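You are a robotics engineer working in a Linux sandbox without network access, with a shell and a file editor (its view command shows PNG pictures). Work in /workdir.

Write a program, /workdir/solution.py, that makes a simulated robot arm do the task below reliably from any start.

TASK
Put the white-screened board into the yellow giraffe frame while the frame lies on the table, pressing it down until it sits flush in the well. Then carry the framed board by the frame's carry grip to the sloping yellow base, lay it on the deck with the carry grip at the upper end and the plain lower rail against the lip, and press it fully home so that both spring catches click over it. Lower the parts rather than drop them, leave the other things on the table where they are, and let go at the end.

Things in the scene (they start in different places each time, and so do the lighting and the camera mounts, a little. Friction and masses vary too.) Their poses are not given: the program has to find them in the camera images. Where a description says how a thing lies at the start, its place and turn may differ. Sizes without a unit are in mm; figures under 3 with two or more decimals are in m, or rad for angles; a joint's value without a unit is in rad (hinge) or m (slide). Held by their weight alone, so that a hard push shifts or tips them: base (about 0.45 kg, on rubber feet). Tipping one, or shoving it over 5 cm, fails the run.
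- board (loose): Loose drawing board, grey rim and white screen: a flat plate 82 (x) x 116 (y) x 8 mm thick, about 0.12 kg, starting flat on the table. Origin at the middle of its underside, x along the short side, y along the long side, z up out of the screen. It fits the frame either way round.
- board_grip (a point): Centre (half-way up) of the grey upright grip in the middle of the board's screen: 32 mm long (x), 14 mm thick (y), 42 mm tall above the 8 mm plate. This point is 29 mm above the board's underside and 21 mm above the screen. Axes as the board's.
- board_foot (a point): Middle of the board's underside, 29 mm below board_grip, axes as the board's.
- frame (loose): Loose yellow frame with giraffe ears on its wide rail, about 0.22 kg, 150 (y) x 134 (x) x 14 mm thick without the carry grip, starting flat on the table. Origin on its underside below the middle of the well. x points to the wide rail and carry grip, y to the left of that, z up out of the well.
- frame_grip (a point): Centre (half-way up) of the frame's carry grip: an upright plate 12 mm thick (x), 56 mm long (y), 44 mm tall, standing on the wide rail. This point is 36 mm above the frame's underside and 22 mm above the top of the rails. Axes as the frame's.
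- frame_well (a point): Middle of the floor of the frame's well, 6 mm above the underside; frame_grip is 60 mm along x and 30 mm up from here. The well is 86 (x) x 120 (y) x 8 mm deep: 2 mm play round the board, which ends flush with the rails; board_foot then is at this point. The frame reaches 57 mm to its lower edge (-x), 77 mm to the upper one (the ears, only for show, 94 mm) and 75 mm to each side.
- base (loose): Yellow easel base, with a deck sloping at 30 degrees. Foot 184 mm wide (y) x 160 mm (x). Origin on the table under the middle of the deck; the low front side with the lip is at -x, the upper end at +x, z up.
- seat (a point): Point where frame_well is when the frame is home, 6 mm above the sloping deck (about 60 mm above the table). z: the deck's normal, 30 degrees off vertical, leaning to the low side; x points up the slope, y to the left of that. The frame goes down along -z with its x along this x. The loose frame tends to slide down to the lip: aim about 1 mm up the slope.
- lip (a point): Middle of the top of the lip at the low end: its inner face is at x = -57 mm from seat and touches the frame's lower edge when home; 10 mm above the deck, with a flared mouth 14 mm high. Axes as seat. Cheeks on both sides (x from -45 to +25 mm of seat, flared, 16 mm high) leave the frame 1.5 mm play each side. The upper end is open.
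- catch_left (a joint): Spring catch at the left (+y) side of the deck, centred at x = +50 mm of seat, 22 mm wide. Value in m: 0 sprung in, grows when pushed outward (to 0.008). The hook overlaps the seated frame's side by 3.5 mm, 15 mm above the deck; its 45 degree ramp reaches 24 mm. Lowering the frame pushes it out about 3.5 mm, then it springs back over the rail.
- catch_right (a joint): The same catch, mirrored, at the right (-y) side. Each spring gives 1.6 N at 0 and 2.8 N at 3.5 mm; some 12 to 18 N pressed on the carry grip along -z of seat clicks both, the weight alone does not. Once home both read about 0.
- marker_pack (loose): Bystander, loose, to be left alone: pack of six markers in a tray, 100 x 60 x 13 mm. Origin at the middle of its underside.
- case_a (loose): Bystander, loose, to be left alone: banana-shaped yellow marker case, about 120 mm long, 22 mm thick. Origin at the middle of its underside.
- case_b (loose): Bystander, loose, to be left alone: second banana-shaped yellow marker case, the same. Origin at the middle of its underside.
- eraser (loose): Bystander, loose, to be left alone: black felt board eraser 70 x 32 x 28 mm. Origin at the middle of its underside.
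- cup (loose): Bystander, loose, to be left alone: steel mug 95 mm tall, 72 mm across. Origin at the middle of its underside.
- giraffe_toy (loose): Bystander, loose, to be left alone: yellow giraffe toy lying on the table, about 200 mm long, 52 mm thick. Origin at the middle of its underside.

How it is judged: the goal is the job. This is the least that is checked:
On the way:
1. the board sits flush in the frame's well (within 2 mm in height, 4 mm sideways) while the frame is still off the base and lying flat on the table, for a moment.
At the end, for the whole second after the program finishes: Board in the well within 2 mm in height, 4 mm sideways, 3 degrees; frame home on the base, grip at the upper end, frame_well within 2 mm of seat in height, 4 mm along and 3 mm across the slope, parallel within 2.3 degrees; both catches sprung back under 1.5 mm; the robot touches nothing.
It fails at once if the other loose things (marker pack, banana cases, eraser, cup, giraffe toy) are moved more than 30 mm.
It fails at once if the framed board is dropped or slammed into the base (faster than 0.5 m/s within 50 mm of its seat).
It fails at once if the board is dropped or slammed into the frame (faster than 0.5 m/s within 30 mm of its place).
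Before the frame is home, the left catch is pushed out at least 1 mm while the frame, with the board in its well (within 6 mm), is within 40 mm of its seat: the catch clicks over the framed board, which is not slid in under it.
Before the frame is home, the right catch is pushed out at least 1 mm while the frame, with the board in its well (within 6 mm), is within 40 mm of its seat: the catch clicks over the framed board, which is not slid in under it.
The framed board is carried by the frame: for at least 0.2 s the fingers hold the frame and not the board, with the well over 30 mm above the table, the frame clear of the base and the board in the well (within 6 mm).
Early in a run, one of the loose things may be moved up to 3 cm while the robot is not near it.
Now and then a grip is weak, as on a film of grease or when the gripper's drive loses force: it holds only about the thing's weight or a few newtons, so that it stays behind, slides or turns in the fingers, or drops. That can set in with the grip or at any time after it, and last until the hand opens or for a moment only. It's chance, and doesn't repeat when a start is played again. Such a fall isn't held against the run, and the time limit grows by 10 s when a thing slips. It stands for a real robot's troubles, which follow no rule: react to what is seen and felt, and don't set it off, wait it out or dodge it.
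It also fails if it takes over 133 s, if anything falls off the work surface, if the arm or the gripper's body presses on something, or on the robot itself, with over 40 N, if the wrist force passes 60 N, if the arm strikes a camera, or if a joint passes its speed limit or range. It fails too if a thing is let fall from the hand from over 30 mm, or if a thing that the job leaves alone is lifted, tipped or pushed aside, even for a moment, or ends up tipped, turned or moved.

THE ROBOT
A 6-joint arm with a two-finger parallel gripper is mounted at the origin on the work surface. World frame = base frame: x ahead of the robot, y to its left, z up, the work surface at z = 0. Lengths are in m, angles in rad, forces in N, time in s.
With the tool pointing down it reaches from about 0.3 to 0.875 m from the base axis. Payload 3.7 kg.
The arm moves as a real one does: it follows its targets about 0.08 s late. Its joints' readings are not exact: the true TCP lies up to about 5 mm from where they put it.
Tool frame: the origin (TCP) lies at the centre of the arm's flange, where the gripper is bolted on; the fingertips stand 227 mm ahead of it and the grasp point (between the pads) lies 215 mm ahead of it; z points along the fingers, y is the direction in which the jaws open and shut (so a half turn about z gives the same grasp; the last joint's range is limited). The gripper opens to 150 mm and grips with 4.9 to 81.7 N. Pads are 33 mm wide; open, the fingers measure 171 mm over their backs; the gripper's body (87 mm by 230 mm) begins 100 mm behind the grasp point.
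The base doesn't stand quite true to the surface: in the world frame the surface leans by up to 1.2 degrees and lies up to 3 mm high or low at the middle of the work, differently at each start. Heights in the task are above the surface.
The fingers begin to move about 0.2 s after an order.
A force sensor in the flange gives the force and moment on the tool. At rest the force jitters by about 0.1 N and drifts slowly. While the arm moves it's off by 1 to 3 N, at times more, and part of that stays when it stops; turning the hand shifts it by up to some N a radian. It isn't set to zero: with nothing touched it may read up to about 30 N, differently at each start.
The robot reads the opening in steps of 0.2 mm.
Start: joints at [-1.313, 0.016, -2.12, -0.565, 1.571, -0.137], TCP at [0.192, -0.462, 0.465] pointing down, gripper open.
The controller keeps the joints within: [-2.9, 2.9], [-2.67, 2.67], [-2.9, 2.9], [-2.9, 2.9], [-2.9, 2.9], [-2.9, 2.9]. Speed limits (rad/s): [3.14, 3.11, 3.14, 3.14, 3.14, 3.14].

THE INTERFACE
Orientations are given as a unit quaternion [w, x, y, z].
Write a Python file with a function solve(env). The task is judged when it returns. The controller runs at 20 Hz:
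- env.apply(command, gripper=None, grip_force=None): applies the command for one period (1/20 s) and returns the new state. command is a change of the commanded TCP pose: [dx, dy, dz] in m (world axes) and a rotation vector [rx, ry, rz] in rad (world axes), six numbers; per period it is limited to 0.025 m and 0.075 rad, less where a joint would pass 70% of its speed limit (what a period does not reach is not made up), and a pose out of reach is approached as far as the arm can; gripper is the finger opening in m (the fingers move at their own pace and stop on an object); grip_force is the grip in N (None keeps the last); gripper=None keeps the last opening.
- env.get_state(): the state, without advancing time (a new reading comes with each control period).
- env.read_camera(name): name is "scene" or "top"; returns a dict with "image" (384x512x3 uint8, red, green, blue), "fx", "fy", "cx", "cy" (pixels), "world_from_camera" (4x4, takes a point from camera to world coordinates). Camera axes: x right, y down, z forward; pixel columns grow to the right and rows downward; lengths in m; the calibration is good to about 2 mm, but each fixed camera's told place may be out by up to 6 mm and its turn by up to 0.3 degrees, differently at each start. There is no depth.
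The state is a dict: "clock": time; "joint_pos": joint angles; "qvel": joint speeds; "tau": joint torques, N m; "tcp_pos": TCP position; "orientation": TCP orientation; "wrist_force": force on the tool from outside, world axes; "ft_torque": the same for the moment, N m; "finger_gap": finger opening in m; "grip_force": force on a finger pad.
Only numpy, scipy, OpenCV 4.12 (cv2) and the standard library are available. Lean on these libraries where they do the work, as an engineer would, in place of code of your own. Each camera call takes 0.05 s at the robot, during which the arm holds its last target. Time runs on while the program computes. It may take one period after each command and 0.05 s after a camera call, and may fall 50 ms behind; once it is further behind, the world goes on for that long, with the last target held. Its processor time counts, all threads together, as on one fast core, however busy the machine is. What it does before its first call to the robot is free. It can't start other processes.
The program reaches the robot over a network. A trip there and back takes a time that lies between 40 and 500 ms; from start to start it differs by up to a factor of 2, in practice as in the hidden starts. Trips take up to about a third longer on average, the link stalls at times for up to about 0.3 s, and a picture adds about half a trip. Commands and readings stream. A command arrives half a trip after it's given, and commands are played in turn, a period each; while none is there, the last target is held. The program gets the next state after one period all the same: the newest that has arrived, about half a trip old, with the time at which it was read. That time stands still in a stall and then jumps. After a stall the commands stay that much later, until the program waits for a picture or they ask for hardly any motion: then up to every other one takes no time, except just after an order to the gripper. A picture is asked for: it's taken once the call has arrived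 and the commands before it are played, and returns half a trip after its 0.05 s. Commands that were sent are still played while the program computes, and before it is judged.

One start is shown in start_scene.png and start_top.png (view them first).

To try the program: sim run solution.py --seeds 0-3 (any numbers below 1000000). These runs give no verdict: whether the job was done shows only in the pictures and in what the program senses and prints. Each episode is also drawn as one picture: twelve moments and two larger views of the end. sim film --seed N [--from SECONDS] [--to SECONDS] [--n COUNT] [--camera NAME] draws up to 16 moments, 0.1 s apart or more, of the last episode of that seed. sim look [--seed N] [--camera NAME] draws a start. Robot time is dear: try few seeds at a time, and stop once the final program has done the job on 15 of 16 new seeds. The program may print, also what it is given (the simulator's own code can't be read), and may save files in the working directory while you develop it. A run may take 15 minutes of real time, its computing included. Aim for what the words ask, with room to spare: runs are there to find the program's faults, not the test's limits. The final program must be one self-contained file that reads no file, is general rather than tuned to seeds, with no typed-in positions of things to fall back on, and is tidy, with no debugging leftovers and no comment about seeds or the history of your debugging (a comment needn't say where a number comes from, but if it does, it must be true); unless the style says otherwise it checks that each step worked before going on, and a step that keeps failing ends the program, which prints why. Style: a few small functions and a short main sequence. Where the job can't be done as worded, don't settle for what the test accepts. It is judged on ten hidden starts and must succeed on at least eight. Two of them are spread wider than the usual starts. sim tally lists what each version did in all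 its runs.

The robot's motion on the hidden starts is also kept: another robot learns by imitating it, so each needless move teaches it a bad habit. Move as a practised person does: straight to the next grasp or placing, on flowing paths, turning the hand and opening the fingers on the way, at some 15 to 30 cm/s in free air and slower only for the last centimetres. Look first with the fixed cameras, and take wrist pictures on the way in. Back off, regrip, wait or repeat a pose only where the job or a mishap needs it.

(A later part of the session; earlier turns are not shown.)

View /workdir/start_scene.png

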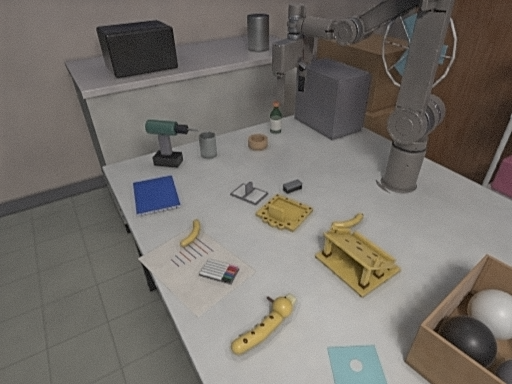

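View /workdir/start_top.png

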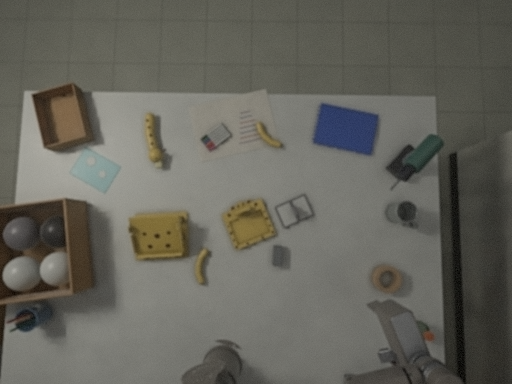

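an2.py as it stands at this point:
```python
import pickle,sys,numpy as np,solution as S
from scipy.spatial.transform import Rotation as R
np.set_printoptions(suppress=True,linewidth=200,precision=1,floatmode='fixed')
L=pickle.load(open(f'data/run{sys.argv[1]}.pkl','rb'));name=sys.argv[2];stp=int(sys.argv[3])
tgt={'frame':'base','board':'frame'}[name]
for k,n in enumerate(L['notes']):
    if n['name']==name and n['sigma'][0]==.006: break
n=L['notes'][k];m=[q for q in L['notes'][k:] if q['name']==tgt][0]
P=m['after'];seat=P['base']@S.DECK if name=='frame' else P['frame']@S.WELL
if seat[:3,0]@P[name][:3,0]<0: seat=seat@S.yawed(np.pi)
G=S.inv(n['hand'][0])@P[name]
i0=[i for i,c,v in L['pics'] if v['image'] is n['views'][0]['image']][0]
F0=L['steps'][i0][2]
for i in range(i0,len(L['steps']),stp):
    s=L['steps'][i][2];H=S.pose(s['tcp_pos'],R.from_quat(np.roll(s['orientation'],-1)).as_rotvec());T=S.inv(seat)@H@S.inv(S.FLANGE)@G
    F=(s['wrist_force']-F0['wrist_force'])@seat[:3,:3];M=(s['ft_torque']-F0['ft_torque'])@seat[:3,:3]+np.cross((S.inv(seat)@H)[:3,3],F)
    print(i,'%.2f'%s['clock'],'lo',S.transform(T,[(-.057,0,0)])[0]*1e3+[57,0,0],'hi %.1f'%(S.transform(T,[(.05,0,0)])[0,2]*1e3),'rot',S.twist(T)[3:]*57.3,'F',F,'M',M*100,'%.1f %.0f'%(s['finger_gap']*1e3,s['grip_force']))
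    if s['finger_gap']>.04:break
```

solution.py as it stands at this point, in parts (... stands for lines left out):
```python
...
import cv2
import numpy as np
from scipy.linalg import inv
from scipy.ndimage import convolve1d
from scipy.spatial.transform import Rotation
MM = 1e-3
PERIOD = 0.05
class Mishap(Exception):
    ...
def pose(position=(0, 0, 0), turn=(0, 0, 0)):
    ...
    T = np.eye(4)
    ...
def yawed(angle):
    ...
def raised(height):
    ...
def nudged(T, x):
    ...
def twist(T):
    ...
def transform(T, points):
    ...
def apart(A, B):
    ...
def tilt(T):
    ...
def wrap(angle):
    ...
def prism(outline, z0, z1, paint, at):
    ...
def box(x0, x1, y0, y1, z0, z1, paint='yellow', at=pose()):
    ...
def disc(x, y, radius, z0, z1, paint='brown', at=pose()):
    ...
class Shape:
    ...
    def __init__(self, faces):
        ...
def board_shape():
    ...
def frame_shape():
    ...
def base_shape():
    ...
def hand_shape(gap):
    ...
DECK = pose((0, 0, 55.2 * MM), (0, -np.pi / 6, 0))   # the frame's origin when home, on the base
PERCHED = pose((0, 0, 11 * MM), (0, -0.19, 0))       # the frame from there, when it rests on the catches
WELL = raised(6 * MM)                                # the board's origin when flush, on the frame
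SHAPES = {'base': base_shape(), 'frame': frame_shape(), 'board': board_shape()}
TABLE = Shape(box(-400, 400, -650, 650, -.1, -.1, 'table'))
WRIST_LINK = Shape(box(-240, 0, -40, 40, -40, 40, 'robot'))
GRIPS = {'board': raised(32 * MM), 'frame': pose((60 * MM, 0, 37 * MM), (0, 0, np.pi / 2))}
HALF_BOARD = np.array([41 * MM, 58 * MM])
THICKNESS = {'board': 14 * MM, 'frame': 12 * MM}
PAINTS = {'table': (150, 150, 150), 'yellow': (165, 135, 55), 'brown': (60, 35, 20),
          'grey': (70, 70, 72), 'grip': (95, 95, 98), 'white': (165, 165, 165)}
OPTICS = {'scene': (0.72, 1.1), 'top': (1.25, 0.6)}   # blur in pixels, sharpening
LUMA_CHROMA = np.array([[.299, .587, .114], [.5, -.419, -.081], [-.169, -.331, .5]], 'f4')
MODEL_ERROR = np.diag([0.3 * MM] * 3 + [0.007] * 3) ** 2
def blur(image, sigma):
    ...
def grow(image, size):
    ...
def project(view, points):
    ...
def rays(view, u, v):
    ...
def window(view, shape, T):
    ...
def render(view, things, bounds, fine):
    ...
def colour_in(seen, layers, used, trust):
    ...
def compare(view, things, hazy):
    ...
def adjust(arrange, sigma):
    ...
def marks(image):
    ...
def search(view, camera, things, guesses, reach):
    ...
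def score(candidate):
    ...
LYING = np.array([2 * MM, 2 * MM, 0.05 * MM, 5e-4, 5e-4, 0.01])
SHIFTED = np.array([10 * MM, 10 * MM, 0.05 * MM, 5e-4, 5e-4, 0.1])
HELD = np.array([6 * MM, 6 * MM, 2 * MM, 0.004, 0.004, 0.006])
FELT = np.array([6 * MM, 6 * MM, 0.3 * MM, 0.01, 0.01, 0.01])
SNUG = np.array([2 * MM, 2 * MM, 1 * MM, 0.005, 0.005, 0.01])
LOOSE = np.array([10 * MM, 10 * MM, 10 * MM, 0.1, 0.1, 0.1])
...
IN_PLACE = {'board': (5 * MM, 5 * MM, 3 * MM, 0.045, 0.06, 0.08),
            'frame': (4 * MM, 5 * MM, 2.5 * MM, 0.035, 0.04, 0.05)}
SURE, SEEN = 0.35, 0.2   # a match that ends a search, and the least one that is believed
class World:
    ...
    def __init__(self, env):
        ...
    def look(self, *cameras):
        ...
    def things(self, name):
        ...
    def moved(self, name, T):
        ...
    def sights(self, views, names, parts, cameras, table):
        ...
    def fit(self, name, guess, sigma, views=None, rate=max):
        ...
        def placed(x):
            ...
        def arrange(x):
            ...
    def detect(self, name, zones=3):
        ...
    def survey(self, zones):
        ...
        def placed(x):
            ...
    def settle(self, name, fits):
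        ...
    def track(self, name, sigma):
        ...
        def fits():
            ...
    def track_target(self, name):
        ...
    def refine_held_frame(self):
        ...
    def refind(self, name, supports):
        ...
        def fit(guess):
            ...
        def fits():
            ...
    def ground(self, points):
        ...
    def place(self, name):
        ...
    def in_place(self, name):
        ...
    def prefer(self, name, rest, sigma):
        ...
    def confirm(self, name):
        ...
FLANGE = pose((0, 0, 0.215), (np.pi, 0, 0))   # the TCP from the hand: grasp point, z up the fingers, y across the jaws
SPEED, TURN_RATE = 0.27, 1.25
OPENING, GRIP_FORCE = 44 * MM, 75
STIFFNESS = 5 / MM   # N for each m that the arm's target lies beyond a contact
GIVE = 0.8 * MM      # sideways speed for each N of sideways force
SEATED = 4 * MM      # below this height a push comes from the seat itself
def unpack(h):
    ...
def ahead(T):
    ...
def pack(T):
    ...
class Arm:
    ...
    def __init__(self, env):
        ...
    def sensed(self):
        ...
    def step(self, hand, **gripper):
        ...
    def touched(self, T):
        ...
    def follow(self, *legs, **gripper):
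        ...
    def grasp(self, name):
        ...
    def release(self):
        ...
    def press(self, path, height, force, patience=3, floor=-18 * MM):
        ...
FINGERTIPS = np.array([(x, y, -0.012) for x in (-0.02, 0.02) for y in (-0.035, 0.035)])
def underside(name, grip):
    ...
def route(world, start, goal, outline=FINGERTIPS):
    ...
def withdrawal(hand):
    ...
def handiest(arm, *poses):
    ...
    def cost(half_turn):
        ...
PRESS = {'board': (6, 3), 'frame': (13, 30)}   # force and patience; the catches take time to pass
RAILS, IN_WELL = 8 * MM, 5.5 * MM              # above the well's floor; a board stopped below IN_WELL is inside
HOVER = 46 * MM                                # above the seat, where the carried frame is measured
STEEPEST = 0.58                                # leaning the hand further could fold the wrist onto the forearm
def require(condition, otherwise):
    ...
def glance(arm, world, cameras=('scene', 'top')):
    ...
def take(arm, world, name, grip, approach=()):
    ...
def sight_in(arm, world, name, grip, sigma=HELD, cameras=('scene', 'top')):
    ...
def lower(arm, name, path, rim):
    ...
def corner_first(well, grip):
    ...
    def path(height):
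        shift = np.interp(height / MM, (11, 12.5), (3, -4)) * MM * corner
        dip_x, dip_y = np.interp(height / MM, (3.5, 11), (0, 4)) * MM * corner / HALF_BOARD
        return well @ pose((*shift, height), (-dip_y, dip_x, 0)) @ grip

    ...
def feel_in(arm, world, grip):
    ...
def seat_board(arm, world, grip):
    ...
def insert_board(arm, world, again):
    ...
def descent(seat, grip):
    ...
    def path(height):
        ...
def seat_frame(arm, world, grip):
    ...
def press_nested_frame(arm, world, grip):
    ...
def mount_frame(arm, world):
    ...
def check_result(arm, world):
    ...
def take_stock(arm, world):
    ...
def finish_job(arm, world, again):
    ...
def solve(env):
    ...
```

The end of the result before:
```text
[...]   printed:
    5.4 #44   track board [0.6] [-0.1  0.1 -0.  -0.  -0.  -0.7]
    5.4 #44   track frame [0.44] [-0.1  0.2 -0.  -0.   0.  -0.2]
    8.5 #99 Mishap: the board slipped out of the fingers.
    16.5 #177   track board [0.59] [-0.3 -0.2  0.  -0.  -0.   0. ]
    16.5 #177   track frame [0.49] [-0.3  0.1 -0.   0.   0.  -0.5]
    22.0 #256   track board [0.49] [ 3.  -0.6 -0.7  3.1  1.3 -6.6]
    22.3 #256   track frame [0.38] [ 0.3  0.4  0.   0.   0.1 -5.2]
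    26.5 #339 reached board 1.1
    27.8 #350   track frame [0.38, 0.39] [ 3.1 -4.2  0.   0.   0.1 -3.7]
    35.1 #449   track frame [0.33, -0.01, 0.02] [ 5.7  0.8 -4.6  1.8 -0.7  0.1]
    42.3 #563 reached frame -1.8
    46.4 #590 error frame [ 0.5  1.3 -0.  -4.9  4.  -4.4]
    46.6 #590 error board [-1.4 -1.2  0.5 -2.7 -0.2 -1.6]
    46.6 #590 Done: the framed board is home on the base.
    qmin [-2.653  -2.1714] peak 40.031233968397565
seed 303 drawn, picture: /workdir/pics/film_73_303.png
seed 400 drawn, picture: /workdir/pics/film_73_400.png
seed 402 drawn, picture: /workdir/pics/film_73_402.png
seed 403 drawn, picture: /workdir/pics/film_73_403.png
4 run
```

```bash
cd /workdir && export OMP_NUM_THREADS=1 OPENBLAS_NUM_THREADS=1; python3 an2.py 303 frame 4 | tail -n +7; python3 an2.py 403 board 4 | tail -n +5; python3 an2.py 400 board 4 | tail -n +5
```

```text
472 37.80 lo [18.4  0.7 26.5] hi 26.5 rot [-0.0  0.0 -0.1] F [-0.5 -0.1 -0.5] M [  3.3 -13.4  -1.7] 11.7 75
476 37.99 lo [18.0  0.9 25.2] hi 25.3 rot [ 0.0 -0.1 -0.1] F [-0.4 -1.0  0.1] M [ 26.6 -13.9  -6.7] 11.7 75
480 38.21 lo [16.4  0.8 23.0] hi 23.0 rot [-0.0 -0.0 -0.1] F [-0.3 -0.1 -0.2] M [ 2.0 -6.8 -1.5] 11.7 75
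484 38.42 lo [15.2  0.8 21.3] hi 21.2 rot [-0.0  0.0 -0.1] F [-0.2  0.1 -0.1] M [-3.9 -7.0  0.8] 11.7 75
488 38.58 lo [15.1  0.9 20.8] hi 20.8 rot [-0.0 -0.0 -0.1] F [-0.1  0.0 -0.2] M [ 0.2 -5.8  1.2] 11.7 75
492 38.78 lo [14.2  1.0 19.0] hi 19.0 rot [ 0.0 -0.0 -0.1] F [0.6 1.7 3.2] M [-21.8 -12.5  12.8] 11.7 75
496 39.02 lo [13.3  1.2 17.1] hi 17.3 rot [ 0.0 -0.1 -0.1] F [ 0.8 -0.3  7.6] M [ 16.4 -45.6  -0.9] 11.7 75
500 39.23 lo [12.4  1.1 15.9] hi 16.0 rot [ 0.0 -0.1 -0.1] F [0.9 0.1 8.8] M [  3.9 -50.3   1.8] 11.7 75
504 39.42 lo [12.2  1.3 14.7] hi 15.0 rot [ 0.1 -0.2 -0.1] F [ 0.8  0.0 19.5] M [-11.4 -99.0   8.0] 11.7 75
508 39.61 lo [12.0  1.8 13.7] hi 14.3 rot [ 0.2 -0.3 -0.1] F [0.9 1.3 9.3] M [ 80.4 -59.5  11.6] 11.7 75
512 39.81 lo [ 8.0  0.8 10.6] hi 10.2 rot [-0.1  0.2  0.0] F [0.2 0.8 1.1] M [ -2.7 -24.7   8.1] 11.7 75
516 40.02 lo [ 8.0  1.0 10.0] hi 9.8 rot [-0.0  0.1 -0.0] F [-0.4  0.2  1.6] M [  2.0 -18.5   6.8] 11.7 75
520 40.20 lo [8.1 1.1 9.7] hi 9.6 rot [ 0.0  0.0 -0.0] F [-0.6  0.2  1.5] M [  1.8 -18.5   6.8] 11.7 75
524 40.42 lo [7.0 1.1 7.6] hi 7.7 rot [ 0.0 -0.0 -0.1] F [0.4 0.4 0.6] M [  7.0 -18.8   5.3] 11.7 75
528 40.62 lo [5.4 0.8 5.8] hi 5.8 rot [-0.0  0.0 -0.1] F [0.5 1.1 1.2] M [ -6.8 -21.6  11.0] 11.7 75
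532 40.82 lo [5.0 0.8 5.4] hi 5.4 rot [-0.0  0.0 -0.1] F [0.6 1.2 0.8] M [-13.6 -13.0  12.4] 11.7 75
536 41.00 lo [3.7 0.8 4.0] hi 4.0 rot [-0.0  0.0 -0.1] F [0.8 0.5 1.0] M [  4.5 -12.5   6.8] 11.7 75
540 41.21 lo [2.1 0.8 2.3] hi 2.2 rot [-0.0  0.0 -0.1] F [0.7 0.3 0.6] M [  4.4 -14.4   6.1] 11.7 75
544 41.42 lo [1.6 0.9 1.8] hi 1.8 rot [-0.0  0.0 -0.1] F [ 0.4 -0.1  0.5] M [ 11.6 -11.5   5.8] 11.7 75
548 41.60 lo [1.0 1.0 0.9] hi 0.9 rot [ 0.0 -0.0 -0.1] F [ 0.8 -0.1  0.9] M [ 15.5 -12.8   3.3] 11.7 75
552 41.83 lo [-0.7  0.8 -1.1] hi -1.1 rot [-0.0 -0.0 -0.1] F [ 1.7 -1.1  5.8] M [14.5 29.0 -0.6] 11.7 75
556 42.01 lo [-0.8  0.9 -1.3] hi -1.3 rot [-0.0 -0.0 -0.1] F [ 2.1 -1.2  7.5] M [ 9.4 34.3  1.3] 11.7 75
560 42.22 lo [-0.8  1.0 -1.8] hi -1.6 rot [ 0.0 -0.1 -0.1] F [ 1.2 -3.6 16.7] M [14.8  2.7 -8.6] 11.7 75
564 42.42 lo [-0.6  1.1 -2.2] hi -1.7 rot [ 0.0 -0.3 -0.1] F [-1.2 -5.3 29.8] M [ 14.2 -66.5 -11.4] 11.9 75
568 42.62 lo [-0.6  1.2 -2.2] hi -1.7 rot [ 0.0 -0.3 -0.1] F [-2.3 -5.5 32.1] M [  6.4 -82.5 -12.8] 11.9 75
572 42.82 lo [-0.5  1.2 -2.3] hi -1.8 rot [ 0.1 -0.3 -0.1] F [-1.4 -5.7 33.0] M [ 11.8 -77.5 -11.2] 11.9 75
576 43.02 lo [-0.7  1.2 -2.6] hi -2.1 rot [ 0.1 -0.3 -0.1] F [ 2.9 -1.1  2.9] M [27.0  4.8 -5.7] 13.1 0
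580 43.23 lo [-2.2  1.3 -4.0] hi -4.0 rot [ 0.0  0.0 -0.1] F [ 0.9 -0.8  2.8] M [ 21.8 -31.7  -5.9] 41.4 0
204 15.59 lo [-11.3  -0.9  33.0] hi 27.1 rot [ 2.1  3.2 -0.4] F [-0.8 -0.6 -0.3] M [  9.3 -25.9   0.8] 13.6 75
208 15.80 lo [-4.8  2.5 27.3] hi 17.1 rot [ 3.8  5.5 -0.3] F [ 0.4 -0.7 -0.0] M [ 7.6 -6.3 -0.2] 13.6 75
212 16.00 lo [-5.3  3.4 26.1] hi 15.6 rot [ 4.0  5.7 -0.3] F [-0.7 -0.2  0.5] M [ -6.1 -30.0   0.5] 13.6 75
216 16.21 lo [-5.4  3.7 24.0] hi 13.4 rot [ 4.0  5.7 -0.3] F [-0.3 -0.3 -0.6] M [ -2.9 -18.8  -2.1] 13.6 75
220 16.39 lo [-5.4  3.7 22.2] hi 11.7 rot [ 4.0  5.7 -0.3] F [-0.4 -0.0 -0.1] M [ -9.9 -22.2  -1.4] 13.6 75
224 16.59 lo [-5.4  3.8 20.7] hi 10.1 rot [ 4.0  5.7 -0.3] F [-0.5 -0.3 -0.1] M [ -6.0 -25.2   0.1] 13.6 75
228 16.78 lo [-5.3  3.6 19.8] hi 9.2 rot [ 4.0  5.7 -0.3] F [-0.2 -0.4  0.2] M [ -0.8 -16.9  -0.5] 13.6 75
232 17.01 lo [-0.1 -1.9 17.5] hi 6.9 rot [ 3.9  5.7 -0.3] F [ 0.1 -0.7 -0.4] M [13.9 -8.3 -1.2] 13.6 75
236 17.18 lo [ 2.3 -2.9 15.0] hi 5.6 rot [ 3.5  5.0 -0.2] F [ 0.5 -0.1  0.1] M [-6.9  0.3 -0.3] 13.6 75
240 17.37 lo [ 2.0 -3.0 13.4] hi 5.4 rot [ 3.0  4.3 -0.2] F [ 0.2 -0.5  0.1] M [-1.3 -3.8 -0.9] 13.6 75
244 17.60 lo [ 1.3 -2.9 10.4] hi 5.2 rot [ 2.0  2.8 -0.3] F [ 0.4 -0.6 -0.4] M [ 8.4  6.3 -1.3] 13.6 75
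248 17.80 lo [ 1.5 -3.5  8.7] hi 5.8 rot [ 1.0  1.6 -0.3] F [-0.0 -0.3  0.2] M [ 6.0 -2.9  0.5] 13.6 75
252 17.99 lo [ 1.7 -3.6  6.7] hi 5.1 rot [ 0.5  0.9 -0.3] F [ 0.3 -0.8 -0.1] M [12.6  3.9 -0.7] 13.6 75
256 18.20 lo [ 1.0 -2.5  3.8] hi 3.4 rot [ 0.2  0.2 -0.3] F [ 0.0 -0.5 -0.5] M [11.4  2.7 -1.2] 13.6 75
260 18.30 lo [ 1.4 -3.1  4.1] hi 3.9 rot [ 0.1  0.1 -0.3] F [-0.1 -0.9  0.0] M [19.9  0.6  0.8] 13.6 75
264 18.59 lo [ 1.5 -3.2  2.2] hi 2.0 rot [ 0.0  0.1 -0.3] F [ 0.5 -0.1  0.1] M [ 0.9 11.4 -0.8] 13.6 75
268 18.80 lo [ 1.5 -3.2  1.7] hi 1.5 rot [ 0.0  0.1 -0.3] F [ 0.6 -0.3  0.3] M [ 7.1 13.2  1.5] 13.6 75
272 18.99 lo [ 1.5 -3.3  0.8] hi 0.7 rot [-0.0  0.1 -0.3] F [-0.1  0.6  3.6] M [28.5 17.7 -0.7] 13.6 75
276 19.20 lo [ 1.8 -4.1  0.7] hi 0.7 rot [-0.2  0.0 -0.3] F [-1.5  3.5 13.7] M [61.1 31.9  5.1] 13.6 75
280 19.39 lo [ 1.9 -4.3  0.7] hi 0.7 rot [-0.2  0.0 -0.3] F [-1.9  3.6 14.0] M [64.8 24.3  5.6] 13.6 75
284 19.61 lo [ 1.9 -4.3  0.7] hi 0.7 rot [-0.2  0.0 -0.3] F [-1.9  3.5 13.9] M [66.2 28.0  5.9] 13.6 75
288 20.43 lo [ 1.5 -3.2 -1.2] hi -1.3 rot [ 0.0  0.1 -0.3] F [ 0.2 -0.6  1.6] M [13.3  7.0  2.4] 44.1 0
174 14.43 lo [ 2.1  2.4 31.1] hi 23.4 rot [2.9 4.1 0.1] F [-0.2 -0.1  0.8] M [ -6.8 -14.7  -1.1] 13.6 75
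178 14.61 lo [-2.8  3.2 26.4] hi 16.4 rot [3.9 5.4 0.1] F [-0.1  0.3  0.2] M [-19.2 -15.1   0.8] 13.6 75
182 14.82 lo [-3.3  3.5 25.8] hi 15.6 rot [3.9 5.5 0.1] F [0.3 0.5 0.6] M [-24.3  -4.5   0.2] 13.6 75
186 15.00 lo [-3.3  3.5 24.2] hi 13.9 rot [3.9 5.5 0.1] F [0.3 0.5 0.6] M [-23.6  -5.2   0.3] 13.6 75
190 15.20 lo [-3.4  3.5 22.3] hi 12.0 rot [3.9 5.5 0.1] F [-0.1  1.2  0.3] M [-42.4 -14.4   1.3] 13.6 75
194 15.41 lo [-3.5  3.5 20.4] hi 10.1 rot [3.9 5.5 0.1] F [-0.6  0.5  0.7] M [-23.7 -25.8  -1.9] 13.6 75
198 15.62 lo [-3.1  3.1 18.2] hi 7.9 rot [4.0 5.5 0.1] F [-0.4  2.0  1.2] M [-40.8 -17.5   0.7] 13.6 75
202 15.82 lo [ 4.4 -4.3 16.6] hi 7.0 rot [3.6 5.2 0.1] F [-0.2  0.2  0.2] M [-13.5 -22.3  -2.5] 13.6 75
206 16.02 lo [ 4.3 -3.1 12.8] hi 5.6 rot [2.7 3.9 0.1] F [0.2 0.2 2.9] M [-47.6 -20.9  -0.6] 13.6 75
210 16.21 lo [ 4.1 -3.0  9.9] hi 5.0 rot [1.8 2.6 0.1] F [-0.5  0.6  3.6] M [-45.3 -23.1  -1.4] 13.6 75
214 16.41 lo [ 3.9 -2.9  7.4] hi 4.6 rot [1.1 1.5 0.1] F [-0.1  0.6  1.9] M [-26.5 -14.8   1.3] 13.6 75
218 16.59 lo [ 3.7 -2.8  4.7] hi 4.2 rot [0.2 0.3 0.1] F [0.2 0.2 1.9] M [-21.9 -10.6   0.6] 13.6 75
222 16.82 lo [ 3.9 -3.2  3.9] hi 4.2 rot [-0.1 -0.2  0.1] F [-0.9  2.0  7.6] M [-9.7 -9.8  1.2] 13.6 75
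226 17.02 lo [ 4.5 -3.8  3.7] hi 4.2 rot [-0.2 -0.3  0.1] F [-2.3  2.9 13.2] M [10.4 -1.1 -2.0] 13.6 75
230 17.22 lo [ 5.0 -4.3  3.7] hi 4.3 rot [-0.2 -0.3  0.1] F [-2.8  3.3 15.9] M [25.0  7.6 -4.2] 13.6 75
234 17.43 lo [ 5.0 -4.3  3.7] hi 4.3 rot [-0.2 -0.3  0.1] F [-3.1  3.6 15.8] M [22.4  9.5 -3.6] 13.6 75
238 18.34 lo [ 3.4 -3.1  0.6] hi 0.8 rot [-0.0 -0.1  0.1] F [0.0 0.1 1.5] M [-3.3  1.4 -0.8] 44.1 0
```

```bash
cd /workdir && sed -i 's/(11, 12.5), (3, -4))/(11, 12.5), (2.5, -4.5))/' solution.py && awk 'length>120{print FILENAME":"FNR": "length}' solution.py; sim run solution.py --seeds 500-503 | grep -v drawn
```

```text
seed 500: ran (37.48 s, 3.86 s of it while the program computed)
  peaks (forces smoothed over 0.04 s; joint_speed as a share of its limit): {'wrist_N': 33.06, 'joint_speed': 0.41}
  printed:
    Done: the framed board is home on the base.
seed 501: ran (41.54 s, 4.24 s of it while the program computed)
  peaks (forces smoothed over 0.04 s; joint_speed as a share of its limit): {'wrist_N': 29.68, 'joint_speed': 0.49}
  printed:
    Done: the framed board is home on the base.
seed 502: ran (48.57 s, 6.81 s of it while the program computed)
  peaks (forces smoothed over 0.04 s; joint_speed as a share of its limit): {'wrist_N': 24.41, 'joint_speed': 0.51}
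  printed:
    The frame landed on a side of the base.
    Done: the framed board is home on the base.
seed 503: ran (39.52 s, 3.56 s of it while the program computed)
  peaks (forces smoothed over 0.04 s; joint_speed as a share of its limit): {'wrist_N': 25.54, 'joint_speed': 0.57}
  printed:
    Done: the framed board is home on the base.
4 run
```

```bash
cd /workdir && ls -t pics | head -4; sim run solution.py --seeds 504-507 | grep -v drawn; cp $(ls -t pics/film_*_502.png | head -1) z.png
```

View /workdir/z.png

```text
film_77_503.png
film_77_502.png
film_77_501.png
film_77_500.png
seed 504: ran (32.69 s, 3.57 s of it while the program computed)
  peaks (forces smoothed over 0.04 s; joint_speed as a share of its limit): {'wrist_N': 30.25, 'joint_speed': 0.5}
  printed:
    Done: the framed board is home on the base.
seed 505: ran (37.63 s, 3.52 s of it while the program computed)
  peaks (forces smoothed over 0.04 s; joint_speed as a share of its limit): {'wrist_N': 22.07, 'joint_speed': 0.38}
  printed:
    Done: the framed board is home on the base.
seed 506: ran (33.19 s, 3.53 s of it while the program computed)
  peaks (forces smoothed over 0.04 s; joint_speed as a share of its limit): {'wrist_N': 24.63, 'joint_speed': 0.51}
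  printed:
    Done: the framed board is home on the base.
seed 507: ran (36.03 s, 3.71 s of it while the program computed)
  peaks (forces smoothed over 0.04 s; joint_speed as a share of its limit): {'wrist_N': 29.07, 'joint_speed': 0.44}
  printed:
    Done: the framed board is home on the base.
4 run
```

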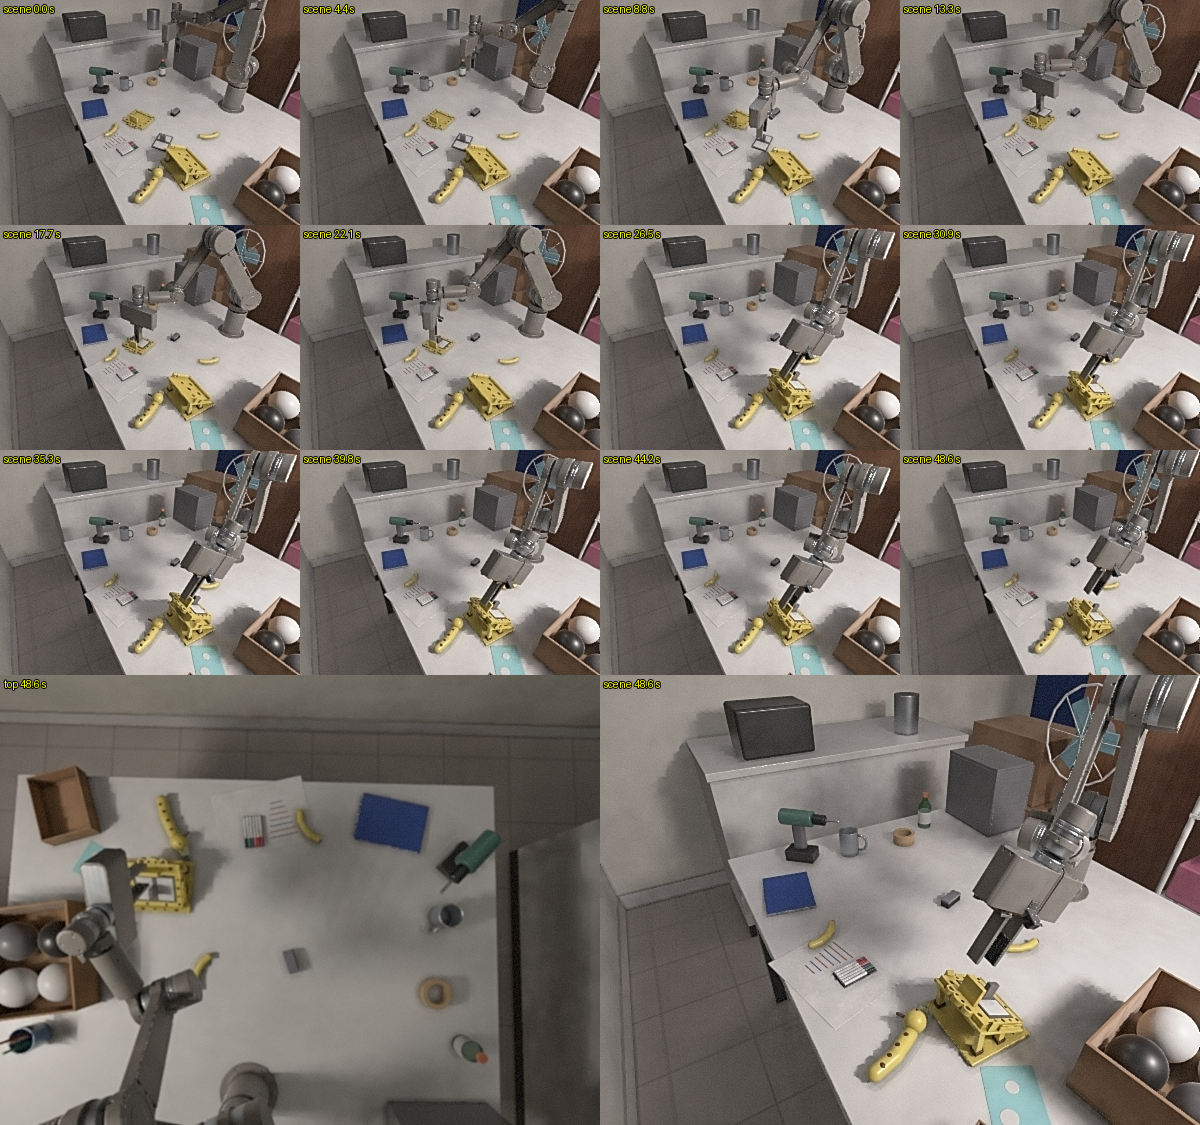

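```bash
cd /workdir && sim run solution.py --seeds 508-511 | grep -v drawn; cat > ends.py <<'E'
import cv2,glob,sys,numpy as np,os
out=[]
for s in sys.argv[1:]:
    im=cv2.imread(max(glob.glob(f'pics/film_*_{s}.png'),key=os.path.getmtime))[675:,600:]
    f=im.astype(float);y=((np.minimum(f[...,2],f[...,1])-f[...,0])/(f.sum(2)+20)>.14).astype('f4');y[:150]=0;y[:,520:]=0
    v,u=np.unravel_index(cv2.GaussianBlur(y,(0,0),22).argmax(),y.shape)
    c=cv2.getRectSubPix(im,(140,140),(float(u),float(v-8)));c=cv2.resize(c,None,fx=3.3,fy=3.3,interpolation=cv2.INTER_CUBIC)
    cv2.putText(c,s,(5,25),0,.9,(0,0,255),2);out.append(c)
cv2.imwrite('z.png',np.vstack([np.hstack(out[i:i+4]) for i in range(0,len(out),4)]))
E
python3 ends.py $(seq 500 511)
```

View /workdir/z.png

```text
seed 508: ran (38.49 s, 3.5 s of it while the program computed)
  peaks (forces smoothed over 0.04 s; joint_speed as a share of its limit): {'wrist_N': 23.26, 'joint_speed': 0.47}
  printed:
    Done: the framed board is home on the base.
seed 509: ran (33.52 s, 3.12 s of it while the program computed)
  peaks (forces smoothed over 0.04 s; joint_speed as a share of its limit): {'wrist_N': 25.36, 'joint_speed': 0.49}
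  printed:
    Done: the framed board is home on the base.
seed 510: ran (33.2 s, 3.35 s of it while the program computed)
  peaks (forces smoothed over 0.04 s; joint_speed as a share of its limit): {'wrist_N': 29.57, 'joint_speed': 0.43}
  printed:
    Done: the framed board is home on the base.
seed 511: ran (39.08 s, 5.13 s of it while the program computed)
  peaks (forces smoothed over 0.04 s; joint_speed as a share of its limit): {'wrist_N': 31.26, 'joint_speed': 0.48}
  printed:
    The board landed on a rail.
    Done: the framed board is home on the base.
4 run
```

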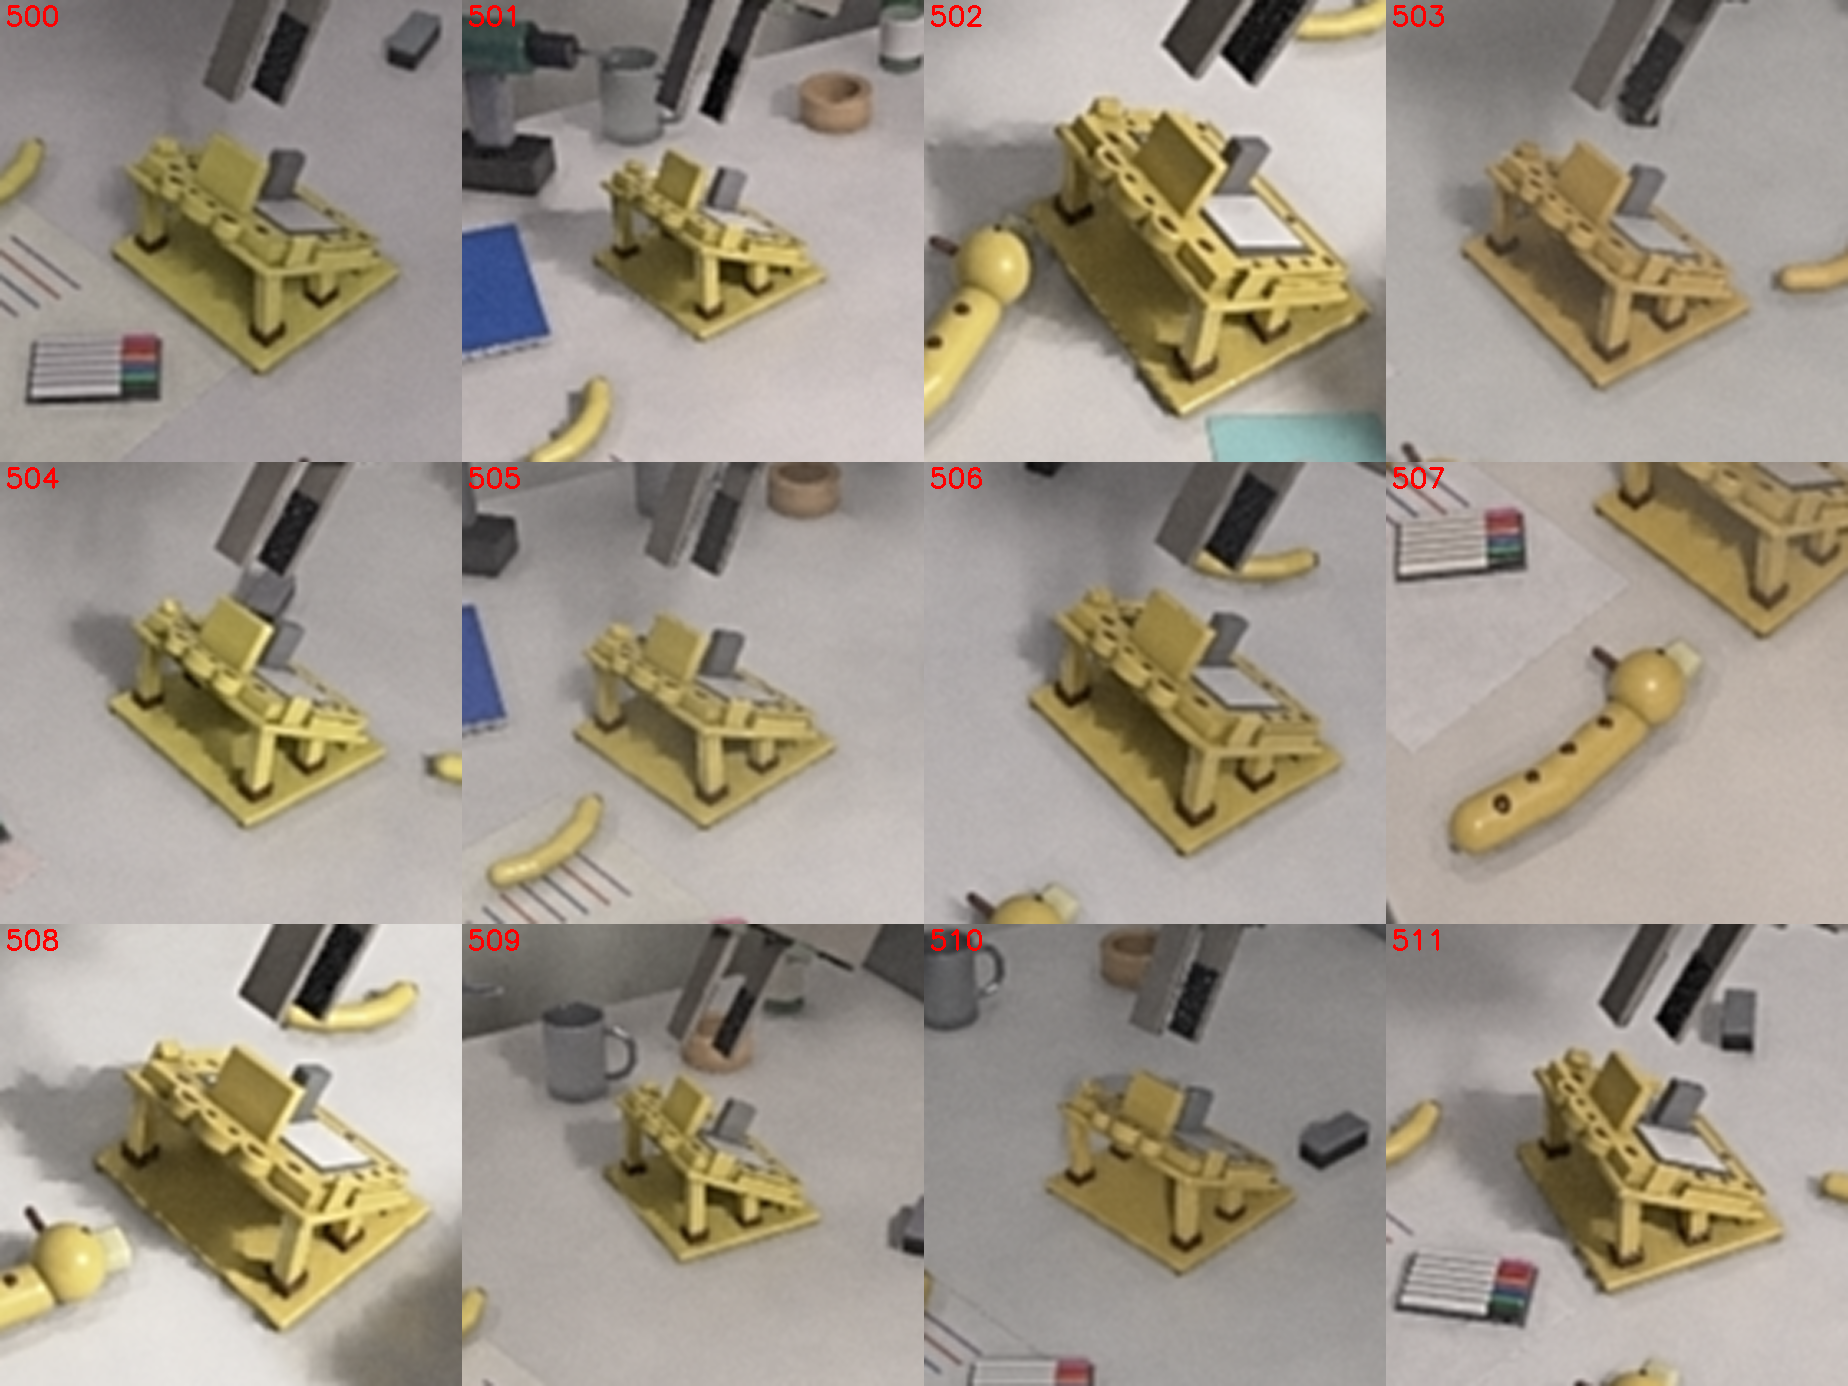

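```bash
cd /workdir && sim run solution.py --seeds 512-515 | grep -v drawn; sed -i 's/y.shape)$/y.shape)\n    if s=="507": v,u=v-75,u+55/' ends.py; python3 ends.py 512 513 514 515 507 502 511 501; sim tally | tail -12
```

View /workdir/z.png

```text
seed 512: ran (39.95 s, 3.84 s of it while the program computed)
  peaks (forces smoothed over 0.04 s; joint_speed as a share of its limit): {'wrist_N': 32.35, 'joint_speed': 0.5}
  printed:
    Done: the framed board is home on the base.
seed 513: ran (41.05 s, 5.42 s of it while the program computed)
  peaks (forces smoothed over 0.04 s; joint_speed as a share of its limit): {'wrist_N': 33.21, 'joint_speed': 0.41}
  printed:
    Done: the framed board is home on the base.
seed 514: ran (40.84 s, 3.93 s of it while the program computed)
  peaks (forces smoothed over 0.04 s; joint_speed as a share of its limit): {'wrist_N': 28.22, 'joint_speed': 0.42}
  printed:
    Done: the framed board is home on the base.
seed 515: ran (41.07 s, 4.45 s of it while the program computed)
  peaks (forces smoothed over 0.04 s; joint_speed as a share of its limit): {'wrist_N': 29.61, 'joint_speed': 0.42}
  printed:
    Done: the framed board is home on the base.
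4 run
version 7, dev.py: 6 runs, on seeds 5-10; peak wrist force 33 N, highest fall 6 mm, largest shift of a thing to be left alone 2 mm
version 8, dev.py: 3 runs, on seeds 5,8,130; peak wrist force 27 N, highest fall 1 mm, largest shift of a thing to be left alone 0 mm
version 9, dev.py: 9 runs, on seeds 8-9,11-16,130; peak wrist force 34 N, highest fall 0 mm, largest shift of a thing to be left alone 2 mm
version 10, dev.py: 6 runs, on seeds 14,17-21; peak wrist force 32 N, highest fall 0 mm, largest shift of a thing to be left alone 0 mm
version 11, dev.py: 6 runs, on seeds 18-20,22-24; peak wrist force 34 N, highest fall 0 mm, largest shift of a thing to be left alone 0 mm
version 12, dev.py: 2 runs, on seeds 16,20; peak wrist force 24 N, highest fall 1 mm, largest shift of a thing to be left alone 0 mm
version 13, dev.py: 1 runs, on seeds 20; peak wrist force 27 N, highest fall 2 mm, largest shift of a thing to be left alone 0 mm
version 14, solution.py: 8 runs, on seeds 300-307; peak wrist force 39 N, highest fall 1 mm, largest shift of a thing to be left alone 0 mm
version 15, dev.py: 4 runs, on seeds 300,303-304,307; peak wrist force 30 N, highest fall 0 mm, largest shift of a thing to be left alone 0 mm
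version 16, solution.py: 4 runs, on seeds 400-403; peak wrist force 41 N, highest fall 0 mm, largest shift of a thing to be left alone 0 mm
version 17, dev.py: 4 runs, on seeds 303,400,402-403; peak wrist force 38 N, highest fall 0 mm, largest shift of a thing to be left alone 0 mm
version 18, solution.py as it stands: 16 runs, on seeds 500-515; peak wrist force 33 N, highest fall 1 mm, largest shift of a thing to be left alone 0 mm
```

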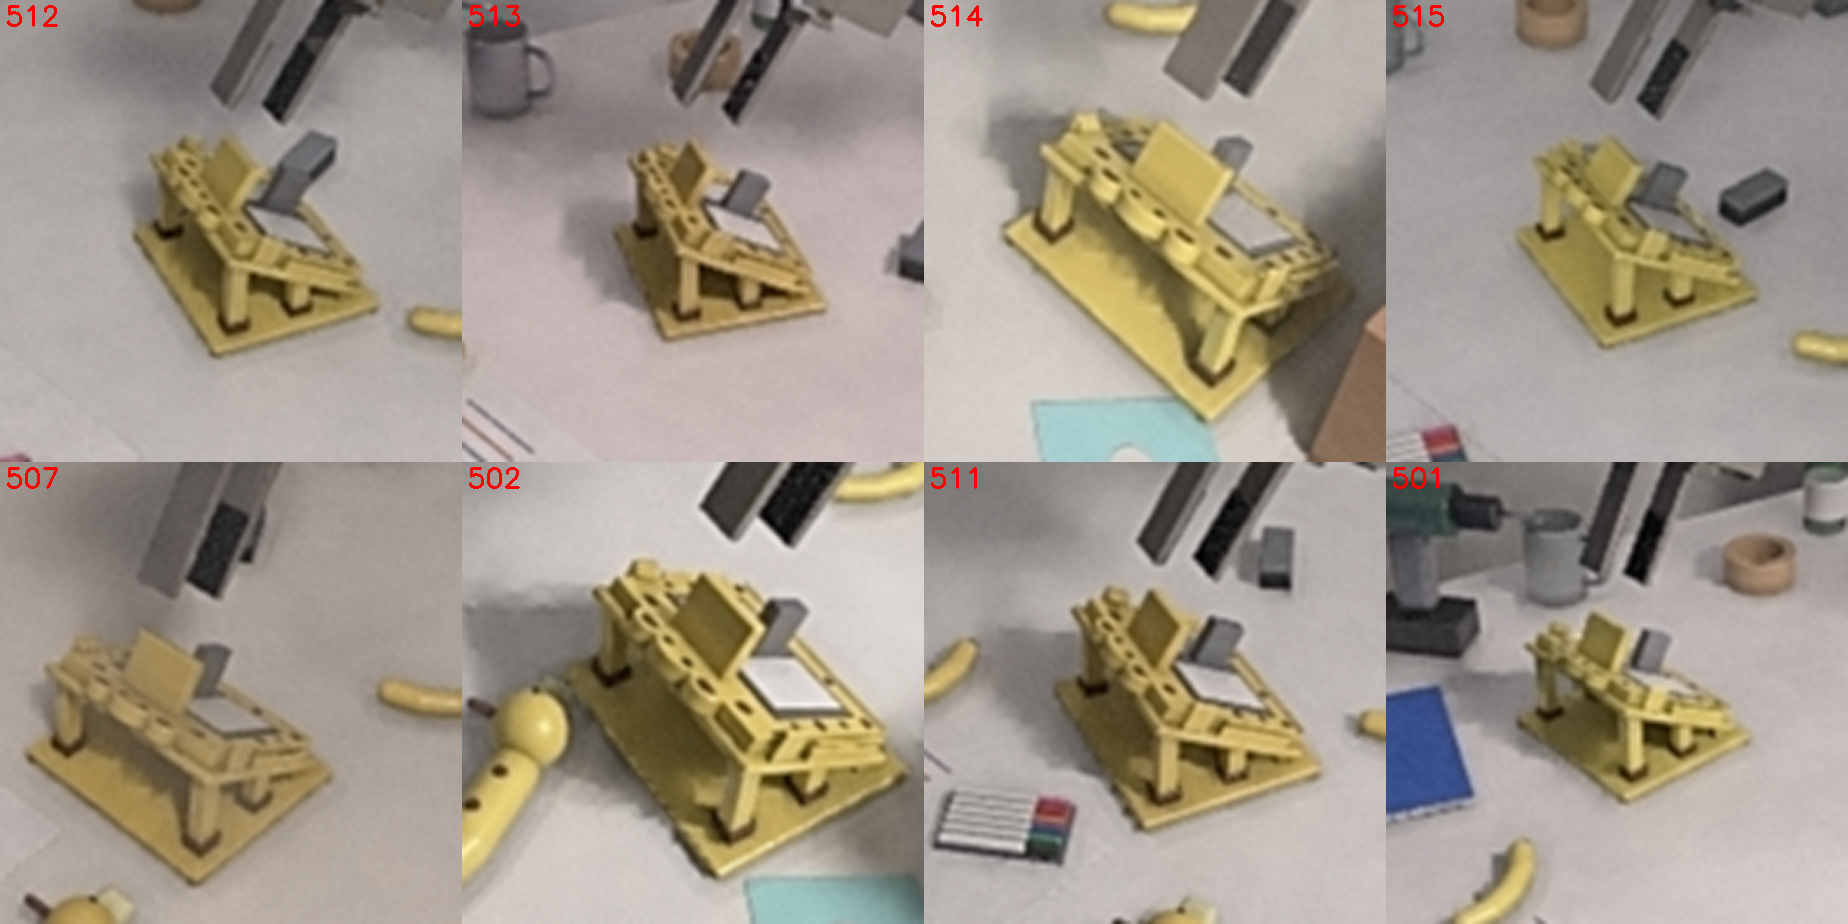

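```bash
cd /workdir && sim tally | head -8; grep -n -i "seed\|open(\|pickle\|debug\|print(" solution.py; python3 - <<'E'
import ast,re
s=open('solution.py').read();t=ast.parse(s)
names=[n.name for n in ast.walk(t) if isinstance(n,(ast.FunctionDef,ast.ClassDef))]+re.findall(r'^([A-Z_]{3,})\b',s,re.M)
print([n for n in names if len(re.findall(r'\b'+n+r'\b',s))<2], s.count('\n'))
E
```

```text
versions 1-6: 20 runs
version 7, dev.py: 6 runs, on seeds 5-10; peak wrist force 33 N, highest fall 6 mm, largest shift of a thing to be left alone 2 mm
version 8, dev.py: 3 runs, on seeds 5,8,130; peak wrist force 27 N, highest fall 1 mm, largest shift of a thing to be left alone 0 mm
version 9, dev.py: 9 runs, on seeds 8-9,11-16,130; peak wrist force 34 N, highest fall 0 mm, largest shift of a thing to be left alone 2 mm
version 10, dev.py: 6 runs, on seeds 14,17-21; peak wrist force 32 N, highest fall 0 mm, largest shift of a thing to be left alone 0 mm
version 11, dev.py: 6 runs, on seeds 18-20,22-24; peak wrist force 34 N, highest fall 0 mm, largest shift of a thing to be left alone 0 mm
version 12, dev.py: 2 runs, on seeds 16,20; peak wrist force 24 N, highest fall 1 mm, largest shift of a thing to be left alone 0 mm
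version 13, dev.py: 1 runs, on seeds 20; peak wrist force 27 N, highest fall 2 mm, largest shift of a thing to be left alone 0 mm
797:    print('The board landed on a rail.')
842:        print('The frame landed on a side of the base.')
916:        print('Stopped: cannot find the board, the frame and the base in both pictures.')
923:            print('Done: the framed board is home on the base.')
926:            print(f'Mishap: {mishap}.')
927:    print('Stopped: too many mishaps.')
[] 927
```

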